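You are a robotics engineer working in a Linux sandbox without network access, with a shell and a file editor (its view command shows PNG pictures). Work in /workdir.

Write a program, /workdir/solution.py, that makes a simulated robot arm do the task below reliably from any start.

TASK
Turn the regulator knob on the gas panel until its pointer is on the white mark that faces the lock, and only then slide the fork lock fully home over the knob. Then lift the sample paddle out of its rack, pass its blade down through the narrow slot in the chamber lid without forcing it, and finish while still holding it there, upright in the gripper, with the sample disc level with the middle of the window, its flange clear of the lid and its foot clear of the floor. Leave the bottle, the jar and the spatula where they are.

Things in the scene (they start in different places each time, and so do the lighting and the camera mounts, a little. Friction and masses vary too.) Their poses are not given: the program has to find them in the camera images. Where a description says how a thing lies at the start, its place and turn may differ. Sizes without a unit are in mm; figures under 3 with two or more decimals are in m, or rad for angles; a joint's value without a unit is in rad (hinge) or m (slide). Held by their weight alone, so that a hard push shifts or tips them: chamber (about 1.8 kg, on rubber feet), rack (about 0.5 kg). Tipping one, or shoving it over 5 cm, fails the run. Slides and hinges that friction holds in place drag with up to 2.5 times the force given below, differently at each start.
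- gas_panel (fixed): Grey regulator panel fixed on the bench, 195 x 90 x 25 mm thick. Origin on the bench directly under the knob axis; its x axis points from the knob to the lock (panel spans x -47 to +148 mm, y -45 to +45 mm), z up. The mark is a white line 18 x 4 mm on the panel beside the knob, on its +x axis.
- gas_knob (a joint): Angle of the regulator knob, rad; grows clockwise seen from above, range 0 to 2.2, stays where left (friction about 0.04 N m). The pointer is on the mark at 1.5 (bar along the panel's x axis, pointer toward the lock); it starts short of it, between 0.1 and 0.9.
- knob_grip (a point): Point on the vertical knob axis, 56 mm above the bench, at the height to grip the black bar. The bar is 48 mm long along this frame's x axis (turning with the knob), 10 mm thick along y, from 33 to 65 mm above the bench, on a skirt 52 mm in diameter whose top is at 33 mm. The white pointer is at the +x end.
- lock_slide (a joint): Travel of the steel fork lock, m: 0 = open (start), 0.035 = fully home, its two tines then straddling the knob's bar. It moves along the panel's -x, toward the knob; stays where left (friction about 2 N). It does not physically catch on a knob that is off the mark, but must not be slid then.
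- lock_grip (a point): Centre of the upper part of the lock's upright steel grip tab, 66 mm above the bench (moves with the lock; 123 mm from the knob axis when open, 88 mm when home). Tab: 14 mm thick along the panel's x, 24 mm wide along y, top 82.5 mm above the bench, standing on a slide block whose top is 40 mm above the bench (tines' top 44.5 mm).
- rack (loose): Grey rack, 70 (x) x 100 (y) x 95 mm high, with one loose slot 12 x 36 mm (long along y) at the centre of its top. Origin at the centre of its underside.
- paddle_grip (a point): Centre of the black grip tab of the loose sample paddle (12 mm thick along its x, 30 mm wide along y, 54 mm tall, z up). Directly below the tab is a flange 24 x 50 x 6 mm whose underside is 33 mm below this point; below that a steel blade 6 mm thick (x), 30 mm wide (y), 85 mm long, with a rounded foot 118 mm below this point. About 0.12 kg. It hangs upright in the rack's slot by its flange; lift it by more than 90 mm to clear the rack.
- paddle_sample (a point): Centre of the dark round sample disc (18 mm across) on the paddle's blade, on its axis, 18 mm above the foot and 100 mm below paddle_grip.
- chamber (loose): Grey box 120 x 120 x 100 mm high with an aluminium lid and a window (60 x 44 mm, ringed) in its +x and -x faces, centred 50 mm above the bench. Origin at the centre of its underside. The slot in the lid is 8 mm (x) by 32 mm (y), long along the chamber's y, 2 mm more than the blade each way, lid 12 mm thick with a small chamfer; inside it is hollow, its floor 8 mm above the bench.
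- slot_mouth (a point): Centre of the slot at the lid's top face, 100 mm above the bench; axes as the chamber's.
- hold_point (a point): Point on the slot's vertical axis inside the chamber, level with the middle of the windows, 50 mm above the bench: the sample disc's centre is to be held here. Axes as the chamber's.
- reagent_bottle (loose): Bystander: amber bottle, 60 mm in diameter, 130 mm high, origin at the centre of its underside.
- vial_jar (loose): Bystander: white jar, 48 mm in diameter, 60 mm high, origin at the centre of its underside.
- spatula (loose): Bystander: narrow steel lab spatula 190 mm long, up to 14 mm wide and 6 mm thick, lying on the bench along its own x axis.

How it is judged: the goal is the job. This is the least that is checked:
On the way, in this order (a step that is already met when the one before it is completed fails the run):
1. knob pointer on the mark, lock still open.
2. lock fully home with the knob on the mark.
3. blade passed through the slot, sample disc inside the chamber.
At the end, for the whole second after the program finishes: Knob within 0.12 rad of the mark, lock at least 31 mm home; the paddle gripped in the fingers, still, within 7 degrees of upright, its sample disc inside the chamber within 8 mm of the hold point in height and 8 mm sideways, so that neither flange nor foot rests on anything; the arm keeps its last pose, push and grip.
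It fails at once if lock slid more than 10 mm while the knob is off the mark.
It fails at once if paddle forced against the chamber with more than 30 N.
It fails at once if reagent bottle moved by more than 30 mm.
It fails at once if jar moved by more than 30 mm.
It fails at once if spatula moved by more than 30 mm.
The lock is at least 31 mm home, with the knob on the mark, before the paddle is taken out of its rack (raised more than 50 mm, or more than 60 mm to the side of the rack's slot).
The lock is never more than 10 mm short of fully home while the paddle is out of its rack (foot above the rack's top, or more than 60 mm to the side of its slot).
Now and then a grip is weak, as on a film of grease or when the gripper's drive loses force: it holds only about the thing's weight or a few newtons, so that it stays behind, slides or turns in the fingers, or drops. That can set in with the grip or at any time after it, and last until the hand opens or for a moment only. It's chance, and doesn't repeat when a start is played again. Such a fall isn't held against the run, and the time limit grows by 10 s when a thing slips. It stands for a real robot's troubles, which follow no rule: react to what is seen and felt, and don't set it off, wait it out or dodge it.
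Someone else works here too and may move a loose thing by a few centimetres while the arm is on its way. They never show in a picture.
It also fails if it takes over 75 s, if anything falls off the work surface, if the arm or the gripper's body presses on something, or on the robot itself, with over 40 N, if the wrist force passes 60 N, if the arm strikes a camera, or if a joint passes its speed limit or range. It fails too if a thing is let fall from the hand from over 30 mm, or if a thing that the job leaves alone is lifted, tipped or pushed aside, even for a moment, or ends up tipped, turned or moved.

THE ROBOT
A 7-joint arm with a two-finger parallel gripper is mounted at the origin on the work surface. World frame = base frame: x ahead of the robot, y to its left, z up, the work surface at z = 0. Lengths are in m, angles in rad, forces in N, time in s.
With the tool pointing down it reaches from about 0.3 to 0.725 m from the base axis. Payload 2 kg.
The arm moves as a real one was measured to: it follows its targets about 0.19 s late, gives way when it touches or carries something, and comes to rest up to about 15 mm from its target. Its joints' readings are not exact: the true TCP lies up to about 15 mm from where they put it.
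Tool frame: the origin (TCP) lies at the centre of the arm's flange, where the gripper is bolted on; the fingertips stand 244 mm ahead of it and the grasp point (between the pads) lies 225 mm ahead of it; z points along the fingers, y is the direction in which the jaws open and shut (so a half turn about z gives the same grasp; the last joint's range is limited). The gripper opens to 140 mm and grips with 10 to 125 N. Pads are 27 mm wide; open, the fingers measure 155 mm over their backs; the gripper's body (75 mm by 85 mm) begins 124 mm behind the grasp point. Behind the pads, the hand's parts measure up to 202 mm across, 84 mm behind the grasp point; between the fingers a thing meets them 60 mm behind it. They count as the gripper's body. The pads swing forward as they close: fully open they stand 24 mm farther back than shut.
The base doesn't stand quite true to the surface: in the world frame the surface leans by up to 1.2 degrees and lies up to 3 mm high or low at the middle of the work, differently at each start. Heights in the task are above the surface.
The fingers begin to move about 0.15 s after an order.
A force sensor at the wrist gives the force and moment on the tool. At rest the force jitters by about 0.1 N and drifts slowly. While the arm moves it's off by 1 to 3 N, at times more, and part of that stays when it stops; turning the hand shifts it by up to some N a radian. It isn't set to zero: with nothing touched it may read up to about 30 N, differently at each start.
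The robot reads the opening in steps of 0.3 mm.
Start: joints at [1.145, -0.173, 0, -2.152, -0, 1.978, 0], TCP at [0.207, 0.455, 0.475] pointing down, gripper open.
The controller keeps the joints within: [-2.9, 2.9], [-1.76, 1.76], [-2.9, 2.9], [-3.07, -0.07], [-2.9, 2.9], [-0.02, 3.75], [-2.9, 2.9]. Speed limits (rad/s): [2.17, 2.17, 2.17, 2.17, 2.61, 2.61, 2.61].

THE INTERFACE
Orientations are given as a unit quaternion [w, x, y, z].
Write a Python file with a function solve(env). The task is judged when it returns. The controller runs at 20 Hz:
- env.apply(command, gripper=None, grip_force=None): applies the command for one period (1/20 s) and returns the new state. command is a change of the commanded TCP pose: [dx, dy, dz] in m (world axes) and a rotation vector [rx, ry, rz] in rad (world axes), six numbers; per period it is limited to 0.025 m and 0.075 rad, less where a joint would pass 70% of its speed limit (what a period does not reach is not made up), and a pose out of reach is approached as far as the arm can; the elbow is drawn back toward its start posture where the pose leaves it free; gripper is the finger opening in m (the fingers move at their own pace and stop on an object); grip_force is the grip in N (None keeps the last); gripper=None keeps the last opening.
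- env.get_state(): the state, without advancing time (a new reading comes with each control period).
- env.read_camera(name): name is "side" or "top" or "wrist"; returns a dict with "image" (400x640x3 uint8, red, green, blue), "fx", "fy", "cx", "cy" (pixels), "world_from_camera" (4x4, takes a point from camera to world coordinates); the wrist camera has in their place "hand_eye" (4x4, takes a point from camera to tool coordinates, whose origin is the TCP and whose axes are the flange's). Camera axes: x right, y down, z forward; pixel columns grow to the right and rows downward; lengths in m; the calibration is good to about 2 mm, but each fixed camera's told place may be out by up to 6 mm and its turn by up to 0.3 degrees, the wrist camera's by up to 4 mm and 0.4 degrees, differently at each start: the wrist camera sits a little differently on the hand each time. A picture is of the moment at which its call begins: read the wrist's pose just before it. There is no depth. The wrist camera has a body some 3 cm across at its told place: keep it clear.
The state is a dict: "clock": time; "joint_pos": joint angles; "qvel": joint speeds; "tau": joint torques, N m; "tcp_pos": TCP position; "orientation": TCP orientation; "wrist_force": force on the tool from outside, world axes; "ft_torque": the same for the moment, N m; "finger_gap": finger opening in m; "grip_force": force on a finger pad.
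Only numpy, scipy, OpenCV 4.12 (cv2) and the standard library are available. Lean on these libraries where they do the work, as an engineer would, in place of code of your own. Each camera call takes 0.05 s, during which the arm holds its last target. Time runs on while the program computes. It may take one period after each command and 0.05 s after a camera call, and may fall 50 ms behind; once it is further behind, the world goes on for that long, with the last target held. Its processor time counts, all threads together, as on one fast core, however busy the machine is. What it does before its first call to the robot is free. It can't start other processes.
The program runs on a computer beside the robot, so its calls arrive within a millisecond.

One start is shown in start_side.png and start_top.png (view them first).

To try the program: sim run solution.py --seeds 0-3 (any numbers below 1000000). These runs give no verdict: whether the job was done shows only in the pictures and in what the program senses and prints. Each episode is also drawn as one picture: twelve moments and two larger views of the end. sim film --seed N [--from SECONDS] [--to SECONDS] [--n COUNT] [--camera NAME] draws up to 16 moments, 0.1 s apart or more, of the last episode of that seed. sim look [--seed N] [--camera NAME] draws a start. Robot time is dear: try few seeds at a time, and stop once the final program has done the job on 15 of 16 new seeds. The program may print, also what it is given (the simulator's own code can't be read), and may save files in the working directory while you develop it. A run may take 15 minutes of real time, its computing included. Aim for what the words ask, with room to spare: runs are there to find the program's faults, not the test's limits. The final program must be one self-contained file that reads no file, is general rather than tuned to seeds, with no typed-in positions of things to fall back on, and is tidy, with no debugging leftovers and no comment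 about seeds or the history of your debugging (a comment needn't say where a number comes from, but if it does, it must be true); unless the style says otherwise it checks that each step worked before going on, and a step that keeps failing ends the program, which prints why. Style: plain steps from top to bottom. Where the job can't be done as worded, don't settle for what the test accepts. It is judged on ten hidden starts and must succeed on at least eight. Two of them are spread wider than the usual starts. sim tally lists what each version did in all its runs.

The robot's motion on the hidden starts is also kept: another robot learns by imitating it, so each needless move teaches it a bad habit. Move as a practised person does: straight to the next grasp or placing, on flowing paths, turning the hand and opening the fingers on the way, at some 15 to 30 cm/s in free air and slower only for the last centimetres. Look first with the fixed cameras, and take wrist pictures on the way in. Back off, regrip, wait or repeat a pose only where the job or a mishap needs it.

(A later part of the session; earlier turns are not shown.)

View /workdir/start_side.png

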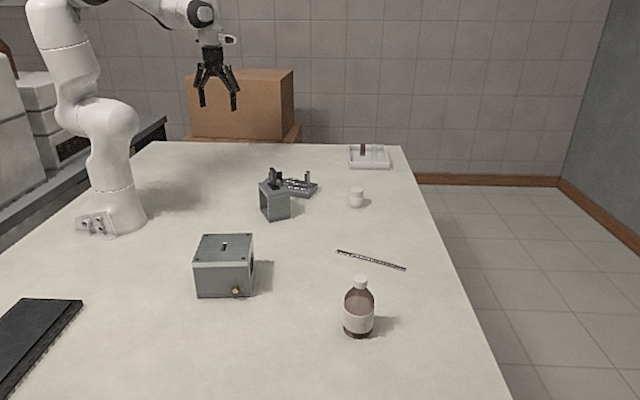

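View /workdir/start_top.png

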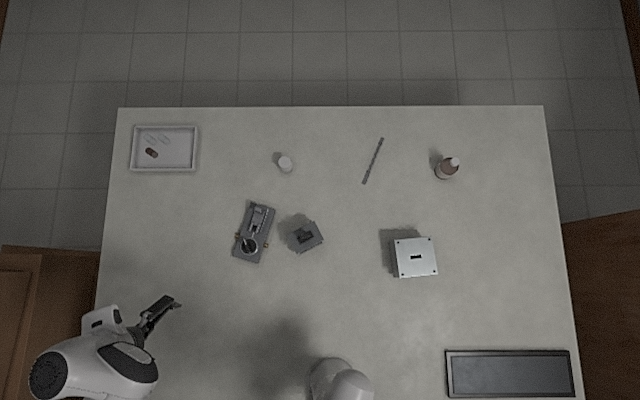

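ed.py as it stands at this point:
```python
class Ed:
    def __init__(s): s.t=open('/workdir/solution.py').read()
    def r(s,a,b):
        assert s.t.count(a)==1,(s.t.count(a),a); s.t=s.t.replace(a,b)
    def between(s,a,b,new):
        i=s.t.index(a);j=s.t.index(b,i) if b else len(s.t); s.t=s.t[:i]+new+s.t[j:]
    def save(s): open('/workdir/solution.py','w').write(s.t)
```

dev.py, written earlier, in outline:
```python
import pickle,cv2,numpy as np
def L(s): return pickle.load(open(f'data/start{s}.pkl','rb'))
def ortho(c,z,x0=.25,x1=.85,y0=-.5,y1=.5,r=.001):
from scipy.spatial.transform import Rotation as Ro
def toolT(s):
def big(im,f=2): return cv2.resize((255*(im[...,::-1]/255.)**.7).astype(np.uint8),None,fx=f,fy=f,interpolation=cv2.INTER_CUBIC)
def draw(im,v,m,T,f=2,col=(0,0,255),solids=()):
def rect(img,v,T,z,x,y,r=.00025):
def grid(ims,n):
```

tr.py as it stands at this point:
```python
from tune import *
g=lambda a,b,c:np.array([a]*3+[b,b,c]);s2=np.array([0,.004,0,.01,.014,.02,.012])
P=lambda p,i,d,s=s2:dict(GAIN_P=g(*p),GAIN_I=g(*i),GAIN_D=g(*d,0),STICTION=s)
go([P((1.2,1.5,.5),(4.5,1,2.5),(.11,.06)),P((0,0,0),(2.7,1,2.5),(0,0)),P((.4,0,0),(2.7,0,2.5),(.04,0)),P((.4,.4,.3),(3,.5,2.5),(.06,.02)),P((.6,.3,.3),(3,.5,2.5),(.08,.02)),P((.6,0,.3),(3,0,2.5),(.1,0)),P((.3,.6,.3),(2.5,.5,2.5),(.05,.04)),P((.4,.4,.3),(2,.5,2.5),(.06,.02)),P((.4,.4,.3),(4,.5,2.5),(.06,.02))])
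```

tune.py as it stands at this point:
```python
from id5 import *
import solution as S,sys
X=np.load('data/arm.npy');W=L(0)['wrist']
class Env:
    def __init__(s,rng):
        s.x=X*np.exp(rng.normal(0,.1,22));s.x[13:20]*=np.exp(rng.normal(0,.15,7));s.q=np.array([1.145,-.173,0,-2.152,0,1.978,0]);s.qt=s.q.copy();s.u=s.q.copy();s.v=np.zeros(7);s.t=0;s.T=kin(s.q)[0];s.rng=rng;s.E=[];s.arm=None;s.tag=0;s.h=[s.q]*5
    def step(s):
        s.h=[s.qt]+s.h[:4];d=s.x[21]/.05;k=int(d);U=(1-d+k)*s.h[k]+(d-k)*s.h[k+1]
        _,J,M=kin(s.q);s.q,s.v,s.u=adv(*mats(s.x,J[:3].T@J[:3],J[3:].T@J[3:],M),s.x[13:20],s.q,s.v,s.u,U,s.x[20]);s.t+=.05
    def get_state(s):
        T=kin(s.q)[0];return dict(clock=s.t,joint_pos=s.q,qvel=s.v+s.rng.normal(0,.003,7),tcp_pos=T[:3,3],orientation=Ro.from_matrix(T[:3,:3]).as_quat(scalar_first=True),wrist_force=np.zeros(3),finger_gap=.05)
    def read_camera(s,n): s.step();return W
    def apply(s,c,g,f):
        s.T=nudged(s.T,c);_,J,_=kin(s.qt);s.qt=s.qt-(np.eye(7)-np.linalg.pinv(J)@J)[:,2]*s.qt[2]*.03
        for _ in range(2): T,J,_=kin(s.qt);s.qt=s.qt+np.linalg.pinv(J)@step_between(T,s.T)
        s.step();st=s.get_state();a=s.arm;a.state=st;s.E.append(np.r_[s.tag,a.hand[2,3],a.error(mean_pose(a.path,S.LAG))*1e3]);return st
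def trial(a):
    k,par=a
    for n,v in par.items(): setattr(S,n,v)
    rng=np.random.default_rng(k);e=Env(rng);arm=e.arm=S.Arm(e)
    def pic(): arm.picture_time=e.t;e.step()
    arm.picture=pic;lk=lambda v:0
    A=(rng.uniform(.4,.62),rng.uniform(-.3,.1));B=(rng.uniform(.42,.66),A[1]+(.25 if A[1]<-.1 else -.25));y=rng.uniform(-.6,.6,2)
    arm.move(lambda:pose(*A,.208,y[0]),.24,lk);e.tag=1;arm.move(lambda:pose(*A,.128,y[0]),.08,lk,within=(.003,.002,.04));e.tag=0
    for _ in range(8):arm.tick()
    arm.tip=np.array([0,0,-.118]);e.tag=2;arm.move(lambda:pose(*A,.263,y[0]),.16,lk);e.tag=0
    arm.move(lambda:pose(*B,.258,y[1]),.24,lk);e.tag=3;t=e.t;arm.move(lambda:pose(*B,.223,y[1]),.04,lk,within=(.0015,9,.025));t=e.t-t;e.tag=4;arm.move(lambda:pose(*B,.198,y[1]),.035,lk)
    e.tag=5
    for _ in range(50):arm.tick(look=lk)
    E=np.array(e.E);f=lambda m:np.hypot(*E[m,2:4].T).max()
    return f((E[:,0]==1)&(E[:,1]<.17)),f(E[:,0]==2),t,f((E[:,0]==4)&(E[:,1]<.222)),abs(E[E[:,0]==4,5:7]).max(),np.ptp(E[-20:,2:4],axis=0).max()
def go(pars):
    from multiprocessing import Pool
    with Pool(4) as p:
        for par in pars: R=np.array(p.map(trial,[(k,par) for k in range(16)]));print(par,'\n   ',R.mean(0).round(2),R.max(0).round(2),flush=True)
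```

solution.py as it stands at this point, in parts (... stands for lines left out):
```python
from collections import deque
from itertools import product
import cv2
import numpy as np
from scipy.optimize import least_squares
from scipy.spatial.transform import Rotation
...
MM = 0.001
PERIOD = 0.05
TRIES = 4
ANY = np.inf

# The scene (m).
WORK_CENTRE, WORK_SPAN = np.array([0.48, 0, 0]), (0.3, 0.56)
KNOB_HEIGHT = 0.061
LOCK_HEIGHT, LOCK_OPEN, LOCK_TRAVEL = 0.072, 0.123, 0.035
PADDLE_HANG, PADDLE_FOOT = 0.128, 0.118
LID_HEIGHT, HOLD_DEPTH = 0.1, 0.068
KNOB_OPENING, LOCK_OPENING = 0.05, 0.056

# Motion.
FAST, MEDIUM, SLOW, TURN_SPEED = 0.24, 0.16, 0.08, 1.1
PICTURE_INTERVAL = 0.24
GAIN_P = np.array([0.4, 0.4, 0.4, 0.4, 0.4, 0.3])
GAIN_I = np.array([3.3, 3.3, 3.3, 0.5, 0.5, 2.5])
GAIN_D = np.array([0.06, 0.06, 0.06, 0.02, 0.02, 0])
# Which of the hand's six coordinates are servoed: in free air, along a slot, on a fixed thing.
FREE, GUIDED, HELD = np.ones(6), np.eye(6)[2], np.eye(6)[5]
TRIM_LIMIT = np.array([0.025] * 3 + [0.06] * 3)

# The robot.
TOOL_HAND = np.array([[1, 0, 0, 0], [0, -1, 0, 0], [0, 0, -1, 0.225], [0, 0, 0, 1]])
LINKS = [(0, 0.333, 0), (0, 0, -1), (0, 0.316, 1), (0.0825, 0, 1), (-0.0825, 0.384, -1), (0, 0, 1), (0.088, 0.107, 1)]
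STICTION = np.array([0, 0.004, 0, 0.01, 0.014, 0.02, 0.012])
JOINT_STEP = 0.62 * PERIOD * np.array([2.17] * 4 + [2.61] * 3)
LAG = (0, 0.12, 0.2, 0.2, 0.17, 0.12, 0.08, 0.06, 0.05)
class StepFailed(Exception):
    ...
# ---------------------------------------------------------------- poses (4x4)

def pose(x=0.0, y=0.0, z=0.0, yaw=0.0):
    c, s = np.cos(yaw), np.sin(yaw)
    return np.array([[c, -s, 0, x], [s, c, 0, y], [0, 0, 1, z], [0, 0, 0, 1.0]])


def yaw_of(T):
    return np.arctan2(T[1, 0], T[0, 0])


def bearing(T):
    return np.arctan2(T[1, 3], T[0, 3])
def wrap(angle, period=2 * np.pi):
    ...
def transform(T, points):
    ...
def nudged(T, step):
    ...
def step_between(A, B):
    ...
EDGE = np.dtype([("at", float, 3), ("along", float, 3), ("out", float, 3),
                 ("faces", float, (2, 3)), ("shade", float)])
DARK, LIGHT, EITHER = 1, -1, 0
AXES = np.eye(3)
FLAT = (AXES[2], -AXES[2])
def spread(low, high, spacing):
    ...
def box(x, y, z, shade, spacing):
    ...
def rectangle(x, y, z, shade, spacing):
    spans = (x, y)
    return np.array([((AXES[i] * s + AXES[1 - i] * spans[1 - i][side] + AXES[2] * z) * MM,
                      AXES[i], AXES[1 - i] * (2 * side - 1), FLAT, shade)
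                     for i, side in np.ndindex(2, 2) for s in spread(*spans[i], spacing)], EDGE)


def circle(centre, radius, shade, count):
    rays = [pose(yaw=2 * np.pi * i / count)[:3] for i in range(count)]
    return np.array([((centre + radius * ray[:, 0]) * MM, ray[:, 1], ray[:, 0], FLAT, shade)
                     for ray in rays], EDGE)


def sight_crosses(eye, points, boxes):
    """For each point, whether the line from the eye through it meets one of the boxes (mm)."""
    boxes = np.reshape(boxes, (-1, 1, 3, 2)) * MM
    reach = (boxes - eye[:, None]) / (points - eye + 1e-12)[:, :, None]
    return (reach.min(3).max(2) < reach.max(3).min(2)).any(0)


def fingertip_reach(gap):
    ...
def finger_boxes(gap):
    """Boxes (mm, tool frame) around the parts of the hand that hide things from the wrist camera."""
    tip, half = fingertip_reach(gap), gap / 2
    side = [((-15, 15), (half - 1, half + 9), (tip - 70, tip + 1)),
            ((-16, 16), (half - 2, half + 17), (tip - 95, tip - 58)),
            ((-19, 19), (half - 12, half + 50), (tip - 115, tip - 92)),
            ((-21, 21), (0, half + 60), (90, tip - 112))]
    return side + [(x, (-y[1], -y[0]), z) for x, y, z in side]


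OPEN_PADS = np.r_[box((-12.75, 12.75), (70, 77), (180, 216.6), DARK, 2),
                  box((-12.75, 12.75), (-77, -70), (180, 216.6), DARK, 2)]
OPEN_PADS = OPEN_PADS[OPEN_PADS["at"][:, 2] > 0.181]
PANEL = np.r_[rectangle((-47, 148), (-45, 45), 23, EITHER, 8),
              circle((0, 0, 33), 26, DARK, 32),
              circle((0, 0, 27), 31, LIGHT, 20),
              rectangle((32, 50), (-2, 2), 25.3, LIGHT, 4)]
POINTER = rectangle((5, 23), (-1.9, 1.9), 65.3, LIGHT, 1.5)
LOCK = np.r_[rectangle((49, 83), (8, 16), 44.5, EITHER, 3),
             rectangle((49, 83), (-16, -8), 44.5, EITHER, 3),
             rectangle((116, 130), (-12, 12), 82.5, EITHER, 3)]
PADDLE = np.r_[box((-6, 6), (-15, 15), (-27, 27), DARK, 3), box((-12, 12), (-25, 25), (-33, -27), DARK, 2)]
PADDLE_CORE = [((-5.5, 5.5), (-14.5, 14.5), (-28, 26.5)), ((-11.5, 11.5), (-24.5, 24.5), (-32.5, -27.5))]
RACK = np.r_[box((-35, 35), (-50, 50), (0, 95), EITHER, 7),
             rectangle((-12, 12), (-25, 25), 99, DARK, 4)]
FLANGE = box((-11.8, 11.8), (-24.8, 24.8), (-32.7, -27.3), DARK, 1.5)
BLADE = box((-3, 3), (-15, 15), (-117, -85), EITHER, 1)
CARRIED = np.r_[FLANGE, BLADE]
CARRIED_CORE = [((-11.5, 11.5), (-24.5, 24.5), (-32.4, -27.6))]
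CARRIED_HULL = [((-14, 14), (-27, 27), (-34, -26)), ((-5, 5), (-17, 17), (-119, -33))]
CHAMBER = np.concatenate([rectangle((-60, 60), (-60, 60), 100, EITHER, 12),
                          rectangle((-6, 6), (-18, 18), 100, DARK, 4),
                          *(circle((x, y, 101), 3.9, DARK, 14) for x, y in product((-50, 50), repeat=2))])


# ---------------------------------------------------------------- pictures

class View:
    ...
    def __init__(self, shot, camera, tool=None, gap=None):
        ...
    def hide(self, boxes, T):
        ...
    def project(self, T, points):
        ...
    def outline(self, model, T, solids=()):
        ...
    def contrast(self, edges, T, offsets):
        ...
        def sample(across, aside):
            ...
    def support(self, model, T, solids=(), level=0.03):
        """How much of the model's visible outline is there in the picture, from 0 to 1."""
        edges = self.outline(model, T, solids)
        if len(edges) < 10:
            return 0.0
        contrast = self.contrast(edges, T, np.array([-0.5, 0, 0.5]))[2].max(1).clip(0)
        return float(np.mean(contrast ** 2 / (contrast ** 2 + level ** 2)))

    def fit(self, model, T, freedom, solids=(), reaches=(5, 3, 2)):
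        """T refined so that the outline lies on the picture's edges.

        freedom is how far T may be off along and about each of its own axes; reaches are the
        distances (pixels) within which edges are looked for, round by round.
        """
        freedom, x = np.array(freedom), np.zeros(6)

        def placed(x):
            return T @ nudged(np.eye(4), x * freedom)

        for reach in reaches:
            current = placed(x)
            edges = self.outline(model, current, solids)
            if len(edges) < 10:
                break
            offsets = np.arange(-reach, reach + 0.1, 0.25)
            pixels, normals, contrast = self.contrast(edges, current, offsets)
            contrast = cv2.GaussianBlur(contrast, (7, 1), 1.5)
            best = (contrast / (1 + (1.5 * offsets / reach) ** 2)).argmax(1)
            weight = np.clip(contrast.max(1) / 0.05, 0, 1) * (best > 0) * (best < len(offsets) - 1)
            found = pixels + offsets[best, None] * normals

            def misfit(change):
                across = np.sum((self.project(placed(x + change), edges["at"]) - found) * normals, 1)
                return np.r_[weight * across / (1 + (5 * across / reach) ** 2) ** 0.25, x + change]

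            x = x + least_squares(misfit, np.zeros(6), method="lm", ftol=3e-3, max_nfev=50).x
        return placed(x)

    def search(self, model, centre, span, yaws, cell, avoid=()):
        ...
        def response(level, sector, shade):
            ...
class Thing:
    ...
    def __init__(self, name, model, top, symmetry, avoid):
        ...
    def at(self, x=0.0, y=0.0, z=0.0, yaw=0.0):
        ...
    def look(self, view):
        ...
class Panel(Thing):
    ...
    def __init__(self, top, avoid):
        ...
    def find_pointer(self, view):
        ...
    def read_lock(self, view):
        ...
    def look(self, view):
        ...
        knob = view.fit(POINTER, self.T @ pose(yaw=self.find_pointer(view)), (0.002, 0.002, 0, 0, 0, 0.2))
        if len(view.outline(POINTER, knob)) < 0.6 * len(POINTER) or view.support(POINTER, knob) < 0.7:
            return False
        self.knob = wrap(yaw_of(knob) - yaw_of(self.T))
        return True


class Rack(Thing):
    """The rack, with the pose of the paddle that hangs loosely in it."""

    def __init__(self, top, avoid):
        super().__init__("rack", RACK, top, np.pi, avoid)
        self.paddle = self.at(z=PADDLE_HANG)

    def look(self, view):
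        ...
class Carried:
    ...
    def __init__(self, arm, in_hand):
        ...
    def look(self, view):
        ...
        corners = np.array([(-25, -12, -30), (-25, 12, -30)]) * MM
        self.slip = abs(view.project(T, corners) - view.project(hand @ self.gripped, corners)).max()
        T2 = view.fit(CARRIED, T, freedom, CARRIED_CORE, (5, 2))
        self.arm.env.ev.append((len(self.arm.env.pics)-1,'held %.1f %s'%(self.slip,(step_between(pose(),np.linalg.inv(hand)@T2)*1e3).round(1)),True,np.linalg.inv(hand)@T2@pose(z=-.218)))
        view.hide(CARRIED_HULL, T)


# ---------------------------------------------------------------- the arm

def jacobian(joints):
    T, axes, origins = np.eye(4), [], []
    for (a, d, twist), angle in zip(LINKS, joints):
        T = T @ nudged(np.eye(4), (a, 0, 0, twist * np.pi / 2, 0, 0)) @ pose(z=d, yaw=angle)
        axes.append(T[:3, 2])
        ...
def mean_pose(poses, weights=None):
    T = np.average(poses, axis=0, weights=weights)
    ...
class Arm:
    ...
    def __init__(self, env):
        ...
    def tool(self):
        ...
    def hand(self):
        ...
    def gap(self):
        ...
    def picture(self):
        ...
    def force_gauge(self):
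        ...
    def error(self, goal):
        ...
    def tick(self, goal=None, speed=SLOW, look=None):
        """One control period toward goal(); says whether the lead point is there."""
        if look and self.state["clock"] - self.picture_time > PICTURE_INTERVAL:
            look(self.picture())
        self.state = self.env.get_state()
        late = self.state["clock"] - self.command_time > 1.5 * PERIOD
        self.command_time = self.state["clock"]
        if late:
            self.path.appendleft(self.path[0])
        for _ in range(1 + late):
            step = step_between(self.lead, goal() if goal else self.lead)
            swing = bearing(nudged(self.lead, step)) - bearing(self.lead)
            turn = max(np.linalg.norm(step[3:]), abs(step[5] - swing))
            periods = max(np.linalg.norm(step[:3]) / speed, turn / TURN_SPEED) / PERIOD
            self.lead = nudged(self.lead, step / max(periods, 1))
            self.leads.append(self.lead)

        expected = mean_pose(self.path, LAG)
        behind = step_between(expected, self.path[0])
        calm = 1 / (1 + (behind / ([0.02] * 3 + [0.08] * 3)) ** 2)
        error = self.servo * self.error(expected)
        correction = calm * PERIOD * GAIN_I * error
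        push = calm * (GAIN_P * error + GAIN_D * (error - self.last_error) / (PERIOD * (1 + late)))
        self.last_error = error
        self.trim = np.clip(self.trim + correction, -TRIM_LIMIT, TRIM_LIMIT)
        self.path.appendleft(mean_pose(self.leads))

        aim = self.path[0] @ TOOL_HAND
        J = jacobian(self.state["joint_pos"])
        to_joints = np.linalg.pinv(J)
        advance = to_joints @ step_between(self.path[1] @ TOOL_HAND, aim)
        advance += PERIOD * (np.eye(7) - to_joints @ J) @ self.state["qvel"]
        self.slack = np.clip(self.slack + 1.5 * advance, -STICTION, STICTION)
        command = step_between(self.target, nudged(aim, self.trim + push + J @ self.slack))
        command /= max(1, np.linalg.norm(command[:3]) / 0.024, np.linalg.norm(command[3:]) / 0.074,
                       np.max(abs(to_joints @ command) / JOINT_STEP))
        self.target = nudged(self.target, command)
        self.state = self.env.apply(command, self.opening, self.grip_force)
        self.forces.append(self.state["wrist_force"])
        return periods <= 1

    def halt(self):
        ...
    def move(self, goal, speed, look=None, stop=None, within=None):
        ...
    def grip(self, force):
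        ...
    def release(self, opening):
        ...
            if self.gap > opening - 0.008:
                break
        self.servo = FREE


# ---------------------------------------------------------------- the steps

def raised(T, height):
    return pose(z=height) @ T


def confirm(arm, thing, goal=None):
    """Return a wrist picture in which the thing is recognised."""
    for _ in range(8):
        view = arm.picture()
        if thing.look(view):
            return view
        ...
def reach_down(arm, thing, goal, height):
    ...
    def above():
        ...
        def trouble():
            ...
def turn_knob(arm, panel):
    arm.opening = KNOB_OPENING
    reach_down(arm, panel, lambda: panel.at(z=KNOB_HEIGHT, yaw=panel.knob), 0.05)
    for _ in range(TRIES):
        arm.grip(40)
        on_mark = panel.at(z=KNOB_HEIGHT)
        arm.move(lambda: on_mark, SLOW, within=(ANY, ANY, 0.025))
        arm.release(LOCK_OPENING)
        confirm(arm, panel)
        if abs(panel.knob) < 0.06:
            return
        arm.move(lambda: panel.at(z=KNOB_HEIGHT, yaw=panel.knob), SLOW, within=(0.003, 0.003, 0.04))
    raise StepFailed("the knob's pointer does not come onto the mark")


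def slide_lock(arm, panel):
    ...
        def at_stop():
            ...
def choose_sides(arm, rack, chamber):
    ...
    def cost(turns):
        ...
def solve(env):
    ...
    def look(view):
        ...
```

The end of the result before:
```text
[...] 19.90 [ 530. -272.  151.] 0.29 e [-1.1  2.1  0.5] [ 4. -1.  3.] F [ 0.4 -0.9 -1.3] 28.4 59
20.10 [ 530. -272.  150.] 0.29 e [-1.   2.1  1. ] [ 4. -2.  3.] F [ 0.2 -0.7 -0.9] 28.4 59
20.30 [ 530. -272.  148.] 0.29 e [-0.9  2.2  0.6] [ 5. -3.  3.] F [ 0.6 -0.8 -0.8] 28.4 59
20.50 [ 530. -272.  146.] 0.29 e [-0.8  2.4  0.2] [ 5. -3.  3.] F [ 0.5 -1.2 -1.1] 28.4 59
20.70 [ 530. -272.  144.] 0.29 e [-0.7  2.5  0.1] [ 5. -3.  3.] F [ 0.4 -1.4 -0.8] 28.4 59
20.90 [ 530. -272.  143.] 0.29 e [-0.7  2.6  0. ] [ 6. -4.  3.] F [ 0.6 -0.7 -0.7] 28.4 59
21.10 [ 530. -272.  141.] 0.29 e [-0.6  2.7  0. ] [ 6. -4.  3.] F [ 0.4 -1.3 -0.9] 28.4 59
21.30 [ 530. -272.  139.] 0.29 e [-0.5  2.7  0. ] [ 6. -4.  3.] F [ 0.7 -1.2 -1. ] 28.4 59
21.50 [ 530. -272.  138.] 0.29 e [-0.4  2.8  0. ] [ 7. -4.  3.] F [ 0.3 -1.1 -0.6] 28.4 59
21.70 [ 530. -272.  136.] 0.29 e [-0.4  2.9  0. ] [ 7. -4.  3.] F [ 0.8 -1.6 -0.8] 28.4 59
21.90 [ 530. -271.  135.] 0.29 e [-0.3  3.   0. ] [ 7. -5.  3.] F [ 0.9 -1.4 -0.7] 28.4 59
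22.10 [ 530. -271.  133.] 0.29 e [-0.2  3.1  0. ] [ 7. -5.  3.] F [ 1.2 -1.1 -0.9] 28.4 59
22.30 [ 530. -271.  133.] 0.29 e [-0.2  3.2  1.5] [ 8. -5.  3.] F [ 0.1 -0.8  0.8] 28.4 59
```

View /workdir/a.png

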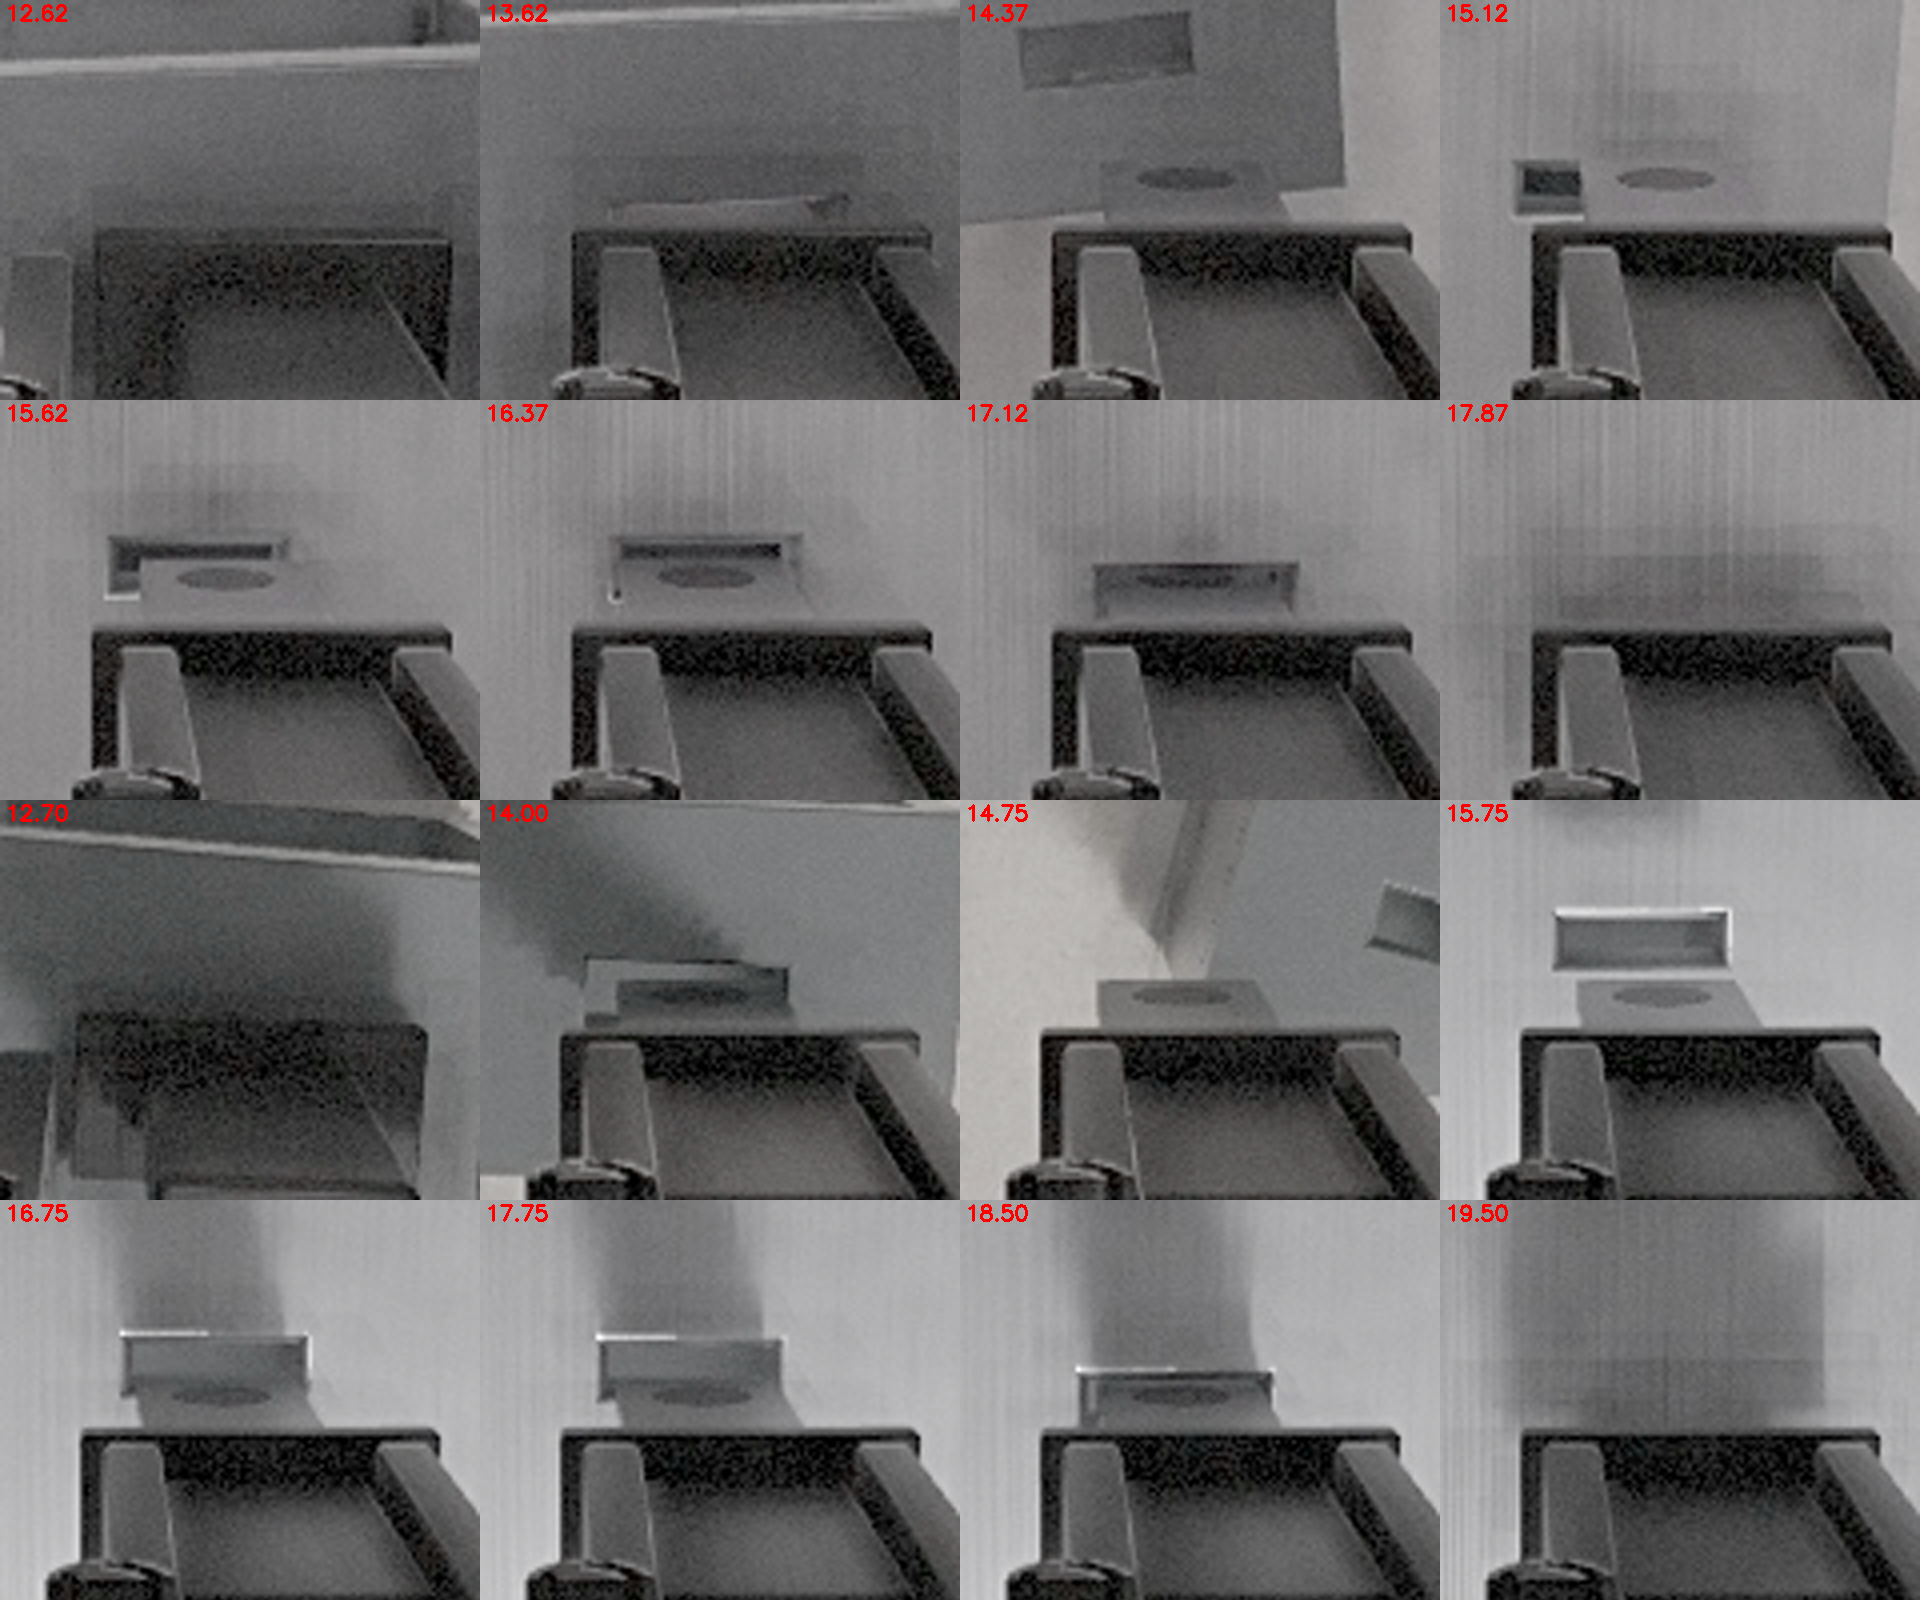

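```bash
cd /workdir; export OMP_NUM_THREADS=1 OPENBLAS_NUM_THREADS=1; python3 - <<'E'
from ed import Ed
e=Ed()
e.r("((-15, 15), (half - 1, half + 9), (tip - 70, tip + 1))","((-13.3, 14), (half - 0.5, half + 9), (tip - 70, tip - 3))")
e.between("FLANGE = box","CHAMBER = np",'''FLANGE = box((-11.8, 11.8), (-24.8, 24.8), (-32.7, -27.3), DARK, 1)
FLANGE = FLANGE[FLANGE["at"][:, 0] < 0]
DISC = circle((0, 0, 0), 9, DARK, 40, facing=np.array([[0, 0, -1], [0, 1, 0], [1, 0, 0]]))
DISC["at"] += np.array([-3.2, 0, -100]) * MM
PADDLE_HULL = [((-13.5, 13.5), (-27, 27), (-34, 27)), ((-4, 4), (-16, 16), (-119, -33))]
''')
e.r("DISC = circle((0, 0, 0)","DISC = circle((-3.2, 0, -100)");e.r('DISC["at"] += np.array([-3.2, 0, -100]) * MM\n',"")
e.between("def circle","def sight_crosses",'''def circle(centre, radius, shade, count, facing=AXES):
    frames = [(facing @ pose(yaw=2 * np.pi * i / count)[:3, :3]).T for i in range(count)]
    return np.array([((centre + radius * out) * MM, along, out, (normal, -normal), shade)
                     for out, along, normal in frames], EDGE)


''')
e.between("class Rack","# ---------------------------------------------------------------- the arm",'''class Holder(Thing):
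    """The rack or the chamber: a box with a slot in its top, in which the paddle can hang."""

    def __init__(self, name, model, height, top, avoid):
        super().__init__(name, model, top, np.pi, avoid)
        self.height = height
        self.hangs = deque([np.zeros(6)], maxlen=7)

    def mouth(self):
        return self.at(z=self.height)

    def paddle_grip(self):
        return nudged(raised(self.mouth(), FLANGE_DROP), np.median(self.hangs, axis=0))

    def look_at_paddle(self, view):
        """Like look(), and also find how the paddle hangs in the slot, if it does."""
        if not self.look(view):
            return False
        centred = raised(self.mouth(), FLANGE_DROP)
        T = view.fit(PADDLE, centred, (0.001, 0.001, 0, 0, 0, 0.01), PADDLE_CORE)
        if view.support(PADDLE, T, PADDLE_CORE) < 0.35:
            return False
        self.hangs.append(step_between(centred, T))
        return True


class Carried:
    """The paddle in the fingers, gripped across its width so that the camera sees its disc."""

    def __init__(self, arm, holder):
        self.arm, self.holder = arm, holder
        x, _, z = transform(np.linalg.inv(arm.hand), holder.paddle_grip()[:3, 3])
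        view = arm.picture()
        T = view.fit(FLANGE, arm.hand @ pose(x, 0, z), (0.003, 0.0003, 0, 0, 0, 0.02))
        self.in_hand = self.gripped = np.linalg.inv(arm.hand) @ T
        self.misses = 0

    @property
    def slid(self):
        return abs(self.in_hand[2, 3] - self.gripped[2, 3])

    @property
    def lost(self):
        return self.arm.gap < 0.02 or self.misses >= 3

    @property
    def secure(self):
        turned = abs(step_between(pose(), self.in_hand)[4])
        return not (self.lost or self.arm.grip_is_weak or self.slid > 0.005 or turned > 0.08)

    @property
    def foot(self):
        return transform(self.in_hand, np.array([0, 0, -FOOT_DROP]))

    @property
    def depth(self):
        """How far the foot is below the top of the holder."""
        return self.holder.mouth()[2, 3] - transform(self.arm.hand, self.foot)[2]

    def hand_for(self, depth):
        """The hand pose that puts the blade in line with the slot, its foot at a depth."""
        lean = np.clip(step_between(pose(), self.in_hand), -0.03, 0.03) * (0, 0, 0, 1, 1, 0)
        return self.holder.mouth() @ nudged(pose(), lean) @ pose(z=FOOT_DROP - depth) @ np.linalg.inv(self.in_hand)

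    def look(self, view):
        """Update the paddle's pose in the hand, then the holder's pose."""
        hand = view.tool @ TOOL_HAND
        T = hand @ self.in_hand
        if view.support(FLANGE, T, level=0.1) < 0.5:
            T = view.best(FLANGE, [T @ pose(z=z) for z in np.arange(-0.03, 0.011, 0.002)], 0.1)
        model, tilt = FLANGE, 0
        if self.depth < 0.01:
            pivot = pose(z=-FLANGE_DROP)
            tilts = 0.012 * (np.arange(-7, 8) if self.secure else np.arange(-12, 20))
            tilted = view.best(DISC, [T @ nudged(pivot, (0, 0, 0, 0, a, 0)) @ np.linalg.inv(pivot) for a in tilts], 0.03)
            if view.support(DISC, tilted) > 0.5:
                T, model, tilt = tilted, np.r_[FLANGE, DISC], 0.05
        T = view.fit(model, T, (0.0001, 0.0001, 0.003, 0.02 * tilt, tilt, 0.002), reaches=(3, 2))
        self.misses = 0 if view.support(FLANGE, T) > 0.45 else self.misses + 1
        if not self.misses:
            self.in_hand = np.linalg.inv(hand) @ T
            self.arm.tip = self.foot
        view.hide(PADDLE_HULL, T)
        return self.holder.look(view)


''')
e.r('''    def fit(self, model''','''    def best(self, model, poses, level):
        return max(poses, key=lambda T: self.support(model, T, level=level))

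    def fit(self, model''')
e.r('''def raised(T, height):
    return pose(z=height) @ T


''','');e.r("def yaw_of","def raised(T, height):\n    return pose(z=height) @ T\n\n\ndef yaw_of")
e.save()
E
cat > rp.py <<'E'
from dev import *
from solution import *
import sys,time,types
def views(r,t0=0,t1=99):
    for n,s,w in r['pics'][2:]:
        if n=='wrist' and t0<s['clock']<t1: yield s,View(w,toolT(s)@r['he'],toolT(s),s['finger_gap'])
if __name__=='__main__':
  for sd in sys.argv[1:]:
    r=RUN(sd);w=r['pics'][0][2];top=View(w,w['world_from_camera']);av=[(np.array([.2,.55,0]),.12)]
    p=Panel(top,av);c=Holder('c',CHAMBER,.1,top,av+[p.footprint]);k=Holder('r',RACK,.095,top,av+[p.footprint,c.footprint]);pad=None;arm=types.SimpleNamespace(grip_is_weak=False)
    for s,v in views(r):
        arm.hand=v.tool@TOOL_HAND;arm.gap=s['finger_gap'];arm.picture=lambda:v;t=time.process_time();o=''
        if np.linalg.norm(arm.hand[:2,3]-p.T[:2,3])<.14 and s['clock']<10 or s['clock']<3: ok=p.look(v);o='panel %d sup %.2f knob %.3f lock %.1f'%(ok,v.support(PANEL,p.T),p.knob,p.read_lock(v)*1e3)
        elif arm.gap>.04: ok=k.look_at_paddle(v);o='rack %d sup %.2f %.2f %s'%(ok,v.support(RACK,k.T),v.support(PADDLE,k.paddle_grip(),PADDLE_CORE),(k.hangs[-1]*1e3).round(1))
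        elif pad is None: pad=Carried(arm,k)
        else:
            if pad.depth<-.02:pad.holder=c
            ok=pad.look(v);v=View(*[(w,toolT(s)@r['he'],toolT(s),s['finger_gap']) for n,ss,w in r['pics'] if ss is s][0]);T=arm.hand@pad.in_hand;o='held %d d %.0f %s foot %s fl %.2f %.2f disc %.2f'%(ok,pad.depth*1e3,(step_between(pose(),pad.in_hand)*1e3).round(1),(pad.foot*1e3).round(1),v.support(FLANGE,T),v.support(FLANGE,T,level=.1),v.support(DISC,T))
        print('%.2f'%s['clock'],o,'%.0fms'%((time.process_time()-t)*1e3))
E
python3 rp.py 6 7
```

```text
0.52 panel 0 sup 0.00 knob 1.040 lock -3.0 5ms
0.77 panel 0 sup 0.00 knob 1.040 lock -3.0 5ms
1.02 panel 0 sup 0.22 knob 1.040 lock -3.0 5ms
1.27 panel 0 sup 0.65 knob 1.040 lock -3.0 27ms
1.52 panel 0 sup 0.44 knob 1.040 lock 18.0 41ms
1.77 panel 1 sup 0.72 knob 1.037 lock 0.0 50ms
2.02 panel 1 sup 0.75 knob 1.040 lock 0.5 38ms
2.27 panel 1 sup 0.79 knob 1.041 lock 1.0 36ms
2.52 panel 0 sup 0.82 knob 1.041 lock 1.5 35ms
2.77 panel 1 sup 0.81 knob 1.047 lock 1.5 35ms
3.02 panel 1 sup 0.80 knob 1.039 lock 1.0 34ms
3.27 panel 1 sup 0.83 knob 1.050 lock 26.5 28ms
5.62 panel 1 sup 0.77 knob 0.014 lock 30.0 27ms
5.92 panel 1 sup 0.76 knob 0.009 lock 29.5 29ms
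6.17 panel 1 sup 0.81 knob 0.007 lock 1.0 36ms
6.42 panel 1 sup 0.85 knob 0.011 lock 1.0 37ms
6.67 panel 1 sup 0.84 knob 0.004 lock 1.0 38ms
8.97 panel 1 sup 0.77 knob 0.010 lock 36.5 38ms
9.37 panel 1 sup 0.76 knob 0.007 lock 36.0 39ms
9.62 panel 1 sup 0.79 knob 0.006 lock 36.5 40ms
9.87 panel 1 sup 0.76 knob 0.008 lock 36.5 39ms
Traceback (most recent call last):
  File "/workdir/rp.py", line 14, in <module>
    elif arm.gap>.04: ok=k.look_at_paddle(v);o='rack %d sup %.2f %.2f %s'%(ok,v.support(RACK,k.T),v.support(PADDLE,k.paddle_grip(),PADDLE_CORE),(k.hangs[-1]*1e3).round(1))
                                                                                                                   ~~~~~~~~~~~~~^^
  File "/workdir/solution.py", line 399, in paddle_grip
    return nudged(raised(self.mouth(), FLANGE_DROP), np.median(self.hangs, axis=0))
                                       ^^^^^^^^^^^
NameError: name 'FLANGE_DROP' is not defined
```

```bash
cd /workdir; export OMP_NUM_THREADS=1 OPENBLAS_NUM_THREADS=1; python3 - <<'E'
from ed import Ed
e=Ed()
e.between("PADDLE_HANG, PADDLE_FOOT","\n# Motion.","""RACK_HEIGHT, LID_HEIGHT = 0.095, 0.1
FLANGE_DROP, FOOT_DROP = 0.033, 0.118  # below the centre of the paddle's tab
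HOLD_DEPTH, HANG_DEPTH = 0.068, 0.085  # of the foot: disc at the window, flange resting
OPENING = 0.056
""")
e.t=e.t.replace("(49, 83)","(48, 82)").replace("KNOB_OPENING","OPENING").replace("LOCK_OPENING","OPENING")
e.r("        correction = calm * PERIOD * GAIN_I * error\n","        hurry = 1 - 1 / (1 + (np.hypot(*behind[:2]) / HA) ** 2)\n        correction = PERIOD * ((1 - hurry) * calm * GAIN_I * error - LK * hurry * self.trim)\n")
e.r("        self.slack = np.clip(self.slack + 1.5 * advance, -STICTION, STICTION)\n","""        self.slack = np.clip(self.slack + 1.5 * advance, -STICTION, STICTION)
        if TQ:
            self.sl = np.clip(getattr(self, 'sl', 0) + advance / SW, -1, 1)
            self.slack = np.linalg.solve(np.diag([40, 30, 50, 25, 35, 25, 10]) + J.T @ np.diag([410] * 3 + [8.7] * 3) @ J, TQ * self.sl * [0, .94, 0, 1.06, .7, .63, .25])
""")
e.r("TRIM_LIMIT =","HA, LK, TQ, SW = 9, 0, 0, .01\nTRIM_LIMIT =")
e.save()
s=open('tune.py').read().replace("np.ptp(E[-20:,2:4],axis=0).max()","np.ptp(E[-20:,2:4],axis=0).max(),E[(E[:,0]==1)&(E[:,1]<.15),4].max(),(E[:,0]==1).sum()*.06");open('tune.py','w').write(s)
E
python3 rp.py 6 7 | grep -v panel
cat > tr.py <<'E'
from tune import *
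L0=S.LAG;L1=(0,.15,.25,.25,.17,.09,.05,.03,.01)
P=lambda HA=9,LK=0,TQ=0,SW=.01,LAG=L0:dict(locals())
go([P(),P(.02),P(.02,2),P(LAG=L1),P(TQ=.9),P(.02,2,.9),P(.02,2,.9,.005),P(.02,2,.9,.005,L1),P(.02,2,.7,.005),P(.02,2,.9,.0025),P(.02,0,.9,.005)])
E
python3 tr.py | grep '^   '
```

```text
10.12 rack 0 sup 0.22 0.00 [0. 0. 0. 0. 0. 0.] 1ms
10.37 rack 0 sup 0.18 0.03 [0. 0. 0. 0. 0. 0.] 19ms
10.62 rack 1 sup 0.80 0.86 [  0.2  -0.    0.    0.    0.  -20.4] 29ms
10.87 rack 1 sup 0.77 0.87 [ -0.2   0.2   0.    0.    0.  -19.6] 26ms
11.12 rack 1 sup 0.84 0.81 [ -0.2   0.1   0.    0.    0.  -11.4] 26ms
11.37 rack 1 sup 0.69 0.88 [-0.2  0.1  0.   0.   0.  -9.5] 27ms
11.62 rack 1 sup 0.72 0.78 [ 0.   0.3  0.   0.   0.  -9.3] 27ms
11.87 rack 1 sup 0.67 0.74 [ 0.1  0.3  0.   0.   0.  -8.4] 25ms
12.12 rack 1 sup 0.70 0.78 [-0.   0.2  0.   0.   0.  -9.6] 26ms
12.37 rack 1 sup 0.68 0.77 [  0.2   0.3   0.    0.    0.  -10.6] 26ms
12.62 rack 1 sup 0.70 0.72 [  0.2   0.3   0.    0.    0.  -12.4] 26ms
13.12  6ms
13.37 held 1 d 84 [-0.3 -0.3 -0.5  0.  -0.   5.7] foot [  -0.3   -0.3 -118.5] fl 0.96 0.70 disc 0.06 23ms
13.62 held 0 d 56 [-0.3 -0.4  5.2 -0.  -0.   4.8] foot [  -0.3   -0.4 -112.8] fl 0.93 0.61 disc 0.16 35ms
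13.87 held 0 d 12 [-0.3 -0.4  4.6  0.  -0.   4.3] foot [  -0.3   -0.4 -113.4] fl 0.96 0.70 disc 0.74 25ms
14.12 held 0 d -31 [ 0.1 -0.4  4.1 -0.3 10.6  3.8] foot [  -1.1   -0.4 -113.9] fl 0.98 0.81 disc 0.82 14ms
14.37 held 0 d -55 [ 0.2 -0.4  3.8 -0.5 10.4  3.5] foot [  -1.1   -0.5 -114.2] fl 0.98 0.81 disc 0.83 11ms
14.62 held 0 d -51 [ 0.2 -0.5  4.  -0.6 10.7  3. ] foot [  -1.1   -0.5 -114. ] fl 0.99 0.87 disc 0.88 11ms
14.87 held 1 d -39 [ 0.2 -0.5  4.  -0.8 10.7  2.7] foot [  -1.1   -0.6 -114. ] fl 0.99 0.89 disc 0.90 28ms
15.12 held 1 d -32 [ 0.2 -0.5  3.9 -0.9 11.   2.4] foot [  -1.1   -0.6 -114.1] fl 0.99 0.86 disc 0.88 28ms
15.37 held 1 d -24 [ 0.2 -0.5  4.  -1.  11.4  2.2] foot [  -1.1   -0.6 -114. ] fl 0.99 0.87 disc 0.88 28ms
15.62 held 1 d -18 [ 0.2 -0.5  3.8 -1.2 10.4  2.1] foot [  -1.    -0.6 -114.2] fl 0.99 0.87 disc 0.87 28ms
15.87 held 1 d -10 [ 0.3 -0.5  3.8 -1.2 10.7  1.9] foot [  -1.    -0.6 -114.2] fl 0.99 0.87 disc 0.85 28ms
16.12 held 1 d -8 [ 0.3 -0.5  3.7 -1.3 10.6  1.8] foot [  -1.    -0.6 -114.3] fl 0.99 0.87 disc 0.85 28ms
16.37 held 1 d -2 [ 0.3 -0.5  4.2 -1.4 14.9  1.6] foot [  -1.5   -0.7 -113.8] fl 0.98 0.84 disc 0.83 29ms
16.62 held 1 d 5 [ 0.3 -0.5  4.2 -1.5 14.5  1.5] foot [  -1.4   -0.6 -113.8] fl 0.98 0.86 disc 0.79 31ms
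16.87 held 1 d 12 [ 0.3 -0.5  4.3 -1.5 14.5  1.3] foot [  -1.4   -0.6 -113.7] fl 0.98 0.86 disc 0.84 26ms
17.12 held 1 d 20 [ 0.3 -0.5  4.3 -1.5 14.5  1.2] foot [  -1.4   -0.6 -113.7] fl 0.99 0.86 disc 0.85 25ms
17.37 held 1 d 35 [ 0.3 -0.4  4.4 -1.5 14.5  1.3] foot [  -1.4   -0.6 -113.5] fl 0.98 0.85 disc 0.25 26ms
17.62 held 1 d 50 [ 0.4 -0.4  4.5 -1.5 14.5  1.2] foot [  -1.4   -0.6 -113.5] fl 0.98 0.82 disc 0.02 26ms
17.87 held 1 d 61 [ 0.4 -0.4  4.6 -1.5 14.5  1. ] foot [  -1.3   -0.6 -113.4] fl 0.98 0.82 disc 0.06 25ms
20.47 held 1 d 78 [ 0.4 -0.4  5.3 -1.5 14.5  0.9] foot [  -1.3   -0.6 -112.7] fl 0.96 0.69 disc 0.12 26ms
10.20 rack 0 sup 0.64 0.00 [0. 0. 0. 0. 0. 0.] 1ms
10.45 rack 0 sup 0.37 0.00 [0. 0. 0. 0. 0. 0.] 1ms
10.70 rack 0 sup 0.22 0.27 [0. 0. 0. 0. 0. 0.] 19ms
10.95 rack 0 sup 0.19 0.14 [0. 0. 0. 0. 0. 0.] 17ms
11.20 rack 0 sup 0.19 0.11 [0. 0. 0. 0. 0. 0.] 17ms
11.45 rack 0 sup 0.24 0.19 [0. 0. 0. 0. 0. 0.] 18ms
11.70 rack 1 sup 0.74 0.70 [-0.4 -0.3  0.   0.   0.   9.9] 25ms
11.95 rack 1 sup 0.72 0.69 [-0.4  0.1  0.   0.   0.  10.2] 33ms
12.20 rack 1 sup 0.68 0.67 [-0.4  0.2  0.   0.   0.  10.2] 35ms
12.45 rack 1 sup 0.72 0.74 [-0.2 -0.   0.   0.   0.  13.2] 26ms
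12.70 rack 1 sup 0.78 0.76 [-0.2 -0.   0.   0.   0.  12.3] 26ms
13.25  6ms
13.50 held 1 d 84 [0.9 0.  0.9 0.  0.  6. ] foot [   0.9    0.  -117.1] fl 0.93 0.58 disc 0.11 23ms
13.75 held 1 d 59 [ 0.9  0.   2.7 -0.   0.   5.8] foot [   0.9    0.  -115.3] fl 0.98 0.81 disc 0.06 24ms
14.00 held 0 d 14 [ 0.9  0.   3.5 -0.   0.   5.9] foot [   0.9    0.  -114.5] fl 0.99 0.86 disc 0.55 33ms
14.25 held 1 d -26 [ -0.3   0.    4.6   0.2 -31.4   5.8] foot [   3.4    0.  -113.4] fl 0.99 0.90 disc 0.82 28ms
14.50 held 1 d -49 [  0.1   0.    3.9   0.2 -23.3   5.9] foot [   2.8    0.1 -114. ] fl 0.99 0.89 disc 0.87 28ms
14.75 held 1 d -43 [  0.1   0.    3.7   0.2 -24.2   5.9] foot [   3.     0.1 -114.3] fl 0.99 0.89 disc 0.87 27ms
15.00 held 1 d -42 [  0.1   0.    3.4   0.3 -25.4   6. ] foot [   3.1    0.1 -114.5] fl 0.99 0.92 disc 0.89 28ms
15.25 held 1 d -47 [  0.1   0.    3.5   0.3 -26.1   5.9] foot [   3.2    0.1 -114.4] fl 0.99 0.95 disc 0.89 27ms
15.50 held 1 d -42 [  0.1   0.    3.6   0.4 -25.7   5.9] foot [   3.1    0.1 -114.4] fl 0.99 0.94 disc 0.90 27ms
15.75 held 1 d -31 [  0.1   0.1   3.6   0.5 -25.4   5.7] foot [   3.1    0.1 -114.4] fl 0.99 0.94 disc 0.89 27ms
16.00 held 1 d -22 [  0.1   0.1   3.6   0.5 -25.6   5.6] foot [   3.1    0.1 -114.4] fl 0.99 0.94 disc 0.89 26ms
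16.25 held 1 d -12 [  0.1   0.1   3.1   0.7 -29.    5.6] foot [   3.5    0.2 -114.9] fl 0.99 0.93 disc 0.82 27ms
16.50 held 1 d -7 [  0.1   0.1   3.2   0.7 -27.8   5.5] foot [   3.4    0.2 -114.7] fl 0.99 0.93 disc 0.78 27ms
16.75 held 1 d -7 [  0.1   0.1   3.2   0.7 -27.5   5.5] foot [   3.4    0.2 -114.7] fl 0.99 0.94 disc 0.80 26ms
17.00 held 1 d -7 [  0.1   0.1   3.1   0.8 -29.    5.5] foot [   3.5    0.2 -114.9] fl 0.99 0.94 disc 0.81 26ms
17.25 held 1 d -8 [  0.1   0.1   3.1   0.8 -29.    5.5] foot [   3.5    0.2 -114.9] fl 0.99 0.93 disc 0.78 26ms
17.50 held 1 d -8 [  0.1   0.1   3.1   0.9 -28.8   5.4] foot [   3.5    0.2 -114.8] fl 0.99 0.93 disc 0.80 26ms
17.75 held 1 d -7 [  0.1   0.1   3.2   0.9 -27.7   5.4] foot [   3.4    0.2 -114.7] fl 0.99 0.94 disc 0.80 26ms
18.00 held 1 d 0 [  0.5   0.1   2.4   0.9 -19.6   5.4] foot [   2.8    0.2 -115.5] fl 0.99 0.93 disc 0.83 27ms
18.25 held 1 d 6 [  0.5   0.1   2.6   0.8 -19.5   5.4] foot [   2.8    0.2 -115.3] fl 0.99 0.93 disc 0.79 26ms
18.50 held 1 d 12 [  0.5   0.1   2.7   0.8 -19.5   5.3] foot [   2.8    0.2 -115.3] fl 0.99 0.93 disc 0.79 22ms
18.75 held 1 d 21 [  0.5   0.1   2.8   0.8 -19.5   5.2] foot [   2.8    0.2 -115.2] fl 0.99 0.93 disc 0.85 22ms
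19.00 held 1 d 37 [  0.5   0.1   2.8   0.8 -19.5   5.2] foot [   2.8    0.2 -115.2] fl 0.99 0.92 disc 0.07 23ms
19.25 held 1 d 52 [  0.5   0.1   2.7   0.8 -19.5   5.1] foot [   2.8    0.2 -115.3] fl 0.99 0.93 disc 0.03 22ms
19.50 held 1 d 63 [  0.5   0.1   2.8   0.8 -19.5   5. ] foot [   2.8    0.2 -115.1] fl 0.99 0.91 disc 0.02 22ms
22.35 held 1 d 83 [  0.5   0.1   2.2   0.8 -19.5   4.9] foot [   2.8    0.2 -115.8] fl 0.99 0.86 disc 0.07 23ms
    [2.2  4.05 1.52 1.19 4.87 0.4  3.5  1.36] [ 4.92  6.6   2.3   2.08 10.67  1.46  5.5   1.38]
    [1.55 4.01 1.49 1.2  4.31 0.48 1.91 1.37] [ 2.75  6.57  2.4   2.21 11.23  1.79  2.75  1.38]
    [1.59 4.   1.5  1.18 4.26 0.47 1.79 1.37] [ 2.97  6.55  2.5   2.17 11.38  1.73  2.34  1.38]
    [2.7  4.09 1.41 1.29 5.15 0.51 3.29 1.52] [ 5.39  6.59  2.    2.04 10.34  1.85  4.18  2.16]
    [2.1  3.98 1.33 1.01 4.26 0.47 1.84 1.37] [3.59 6.17 2.45 1.79 9.87 1.72 2.73 1.38]
    [1.59 3.95 1.2  1.13 3.98 0.28 1.42 1.38] [2.69 6.17 1.6  2.16 9.22 1.67 1.89 1.44]
    [1.6  3.3  1.05 0.84 3.04 0.38 1.4  1.38] [2.91 5.13 1.5  1.83 6.6  1.8  1.85 1.44]
    [1.75 3.28 1.13 0.86 3.28 0.5  2.48 1.46] [3.29 5.07 1.85 1.84 7.42 2.07 3.05 2.34]
    [1.53 3.46 1.12 0.79 3.22 0.28 1.27 1.39] [2.73 6.25 2.2  2.14 7.53 1.13 1.71 1.44]
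    [1.53 3.03 1.08 0.73 2.98 0.29 1.39 1.38] [3.14 5.21 2.   1.74 6.51 1.47 1.84 1.44]
    [1.61 3.3  1.09 0.83 3.23 0.41 1.42 1.38] [2.99 5.12 1.7  1.77 5.6  2.12 1.87 1.44]
```

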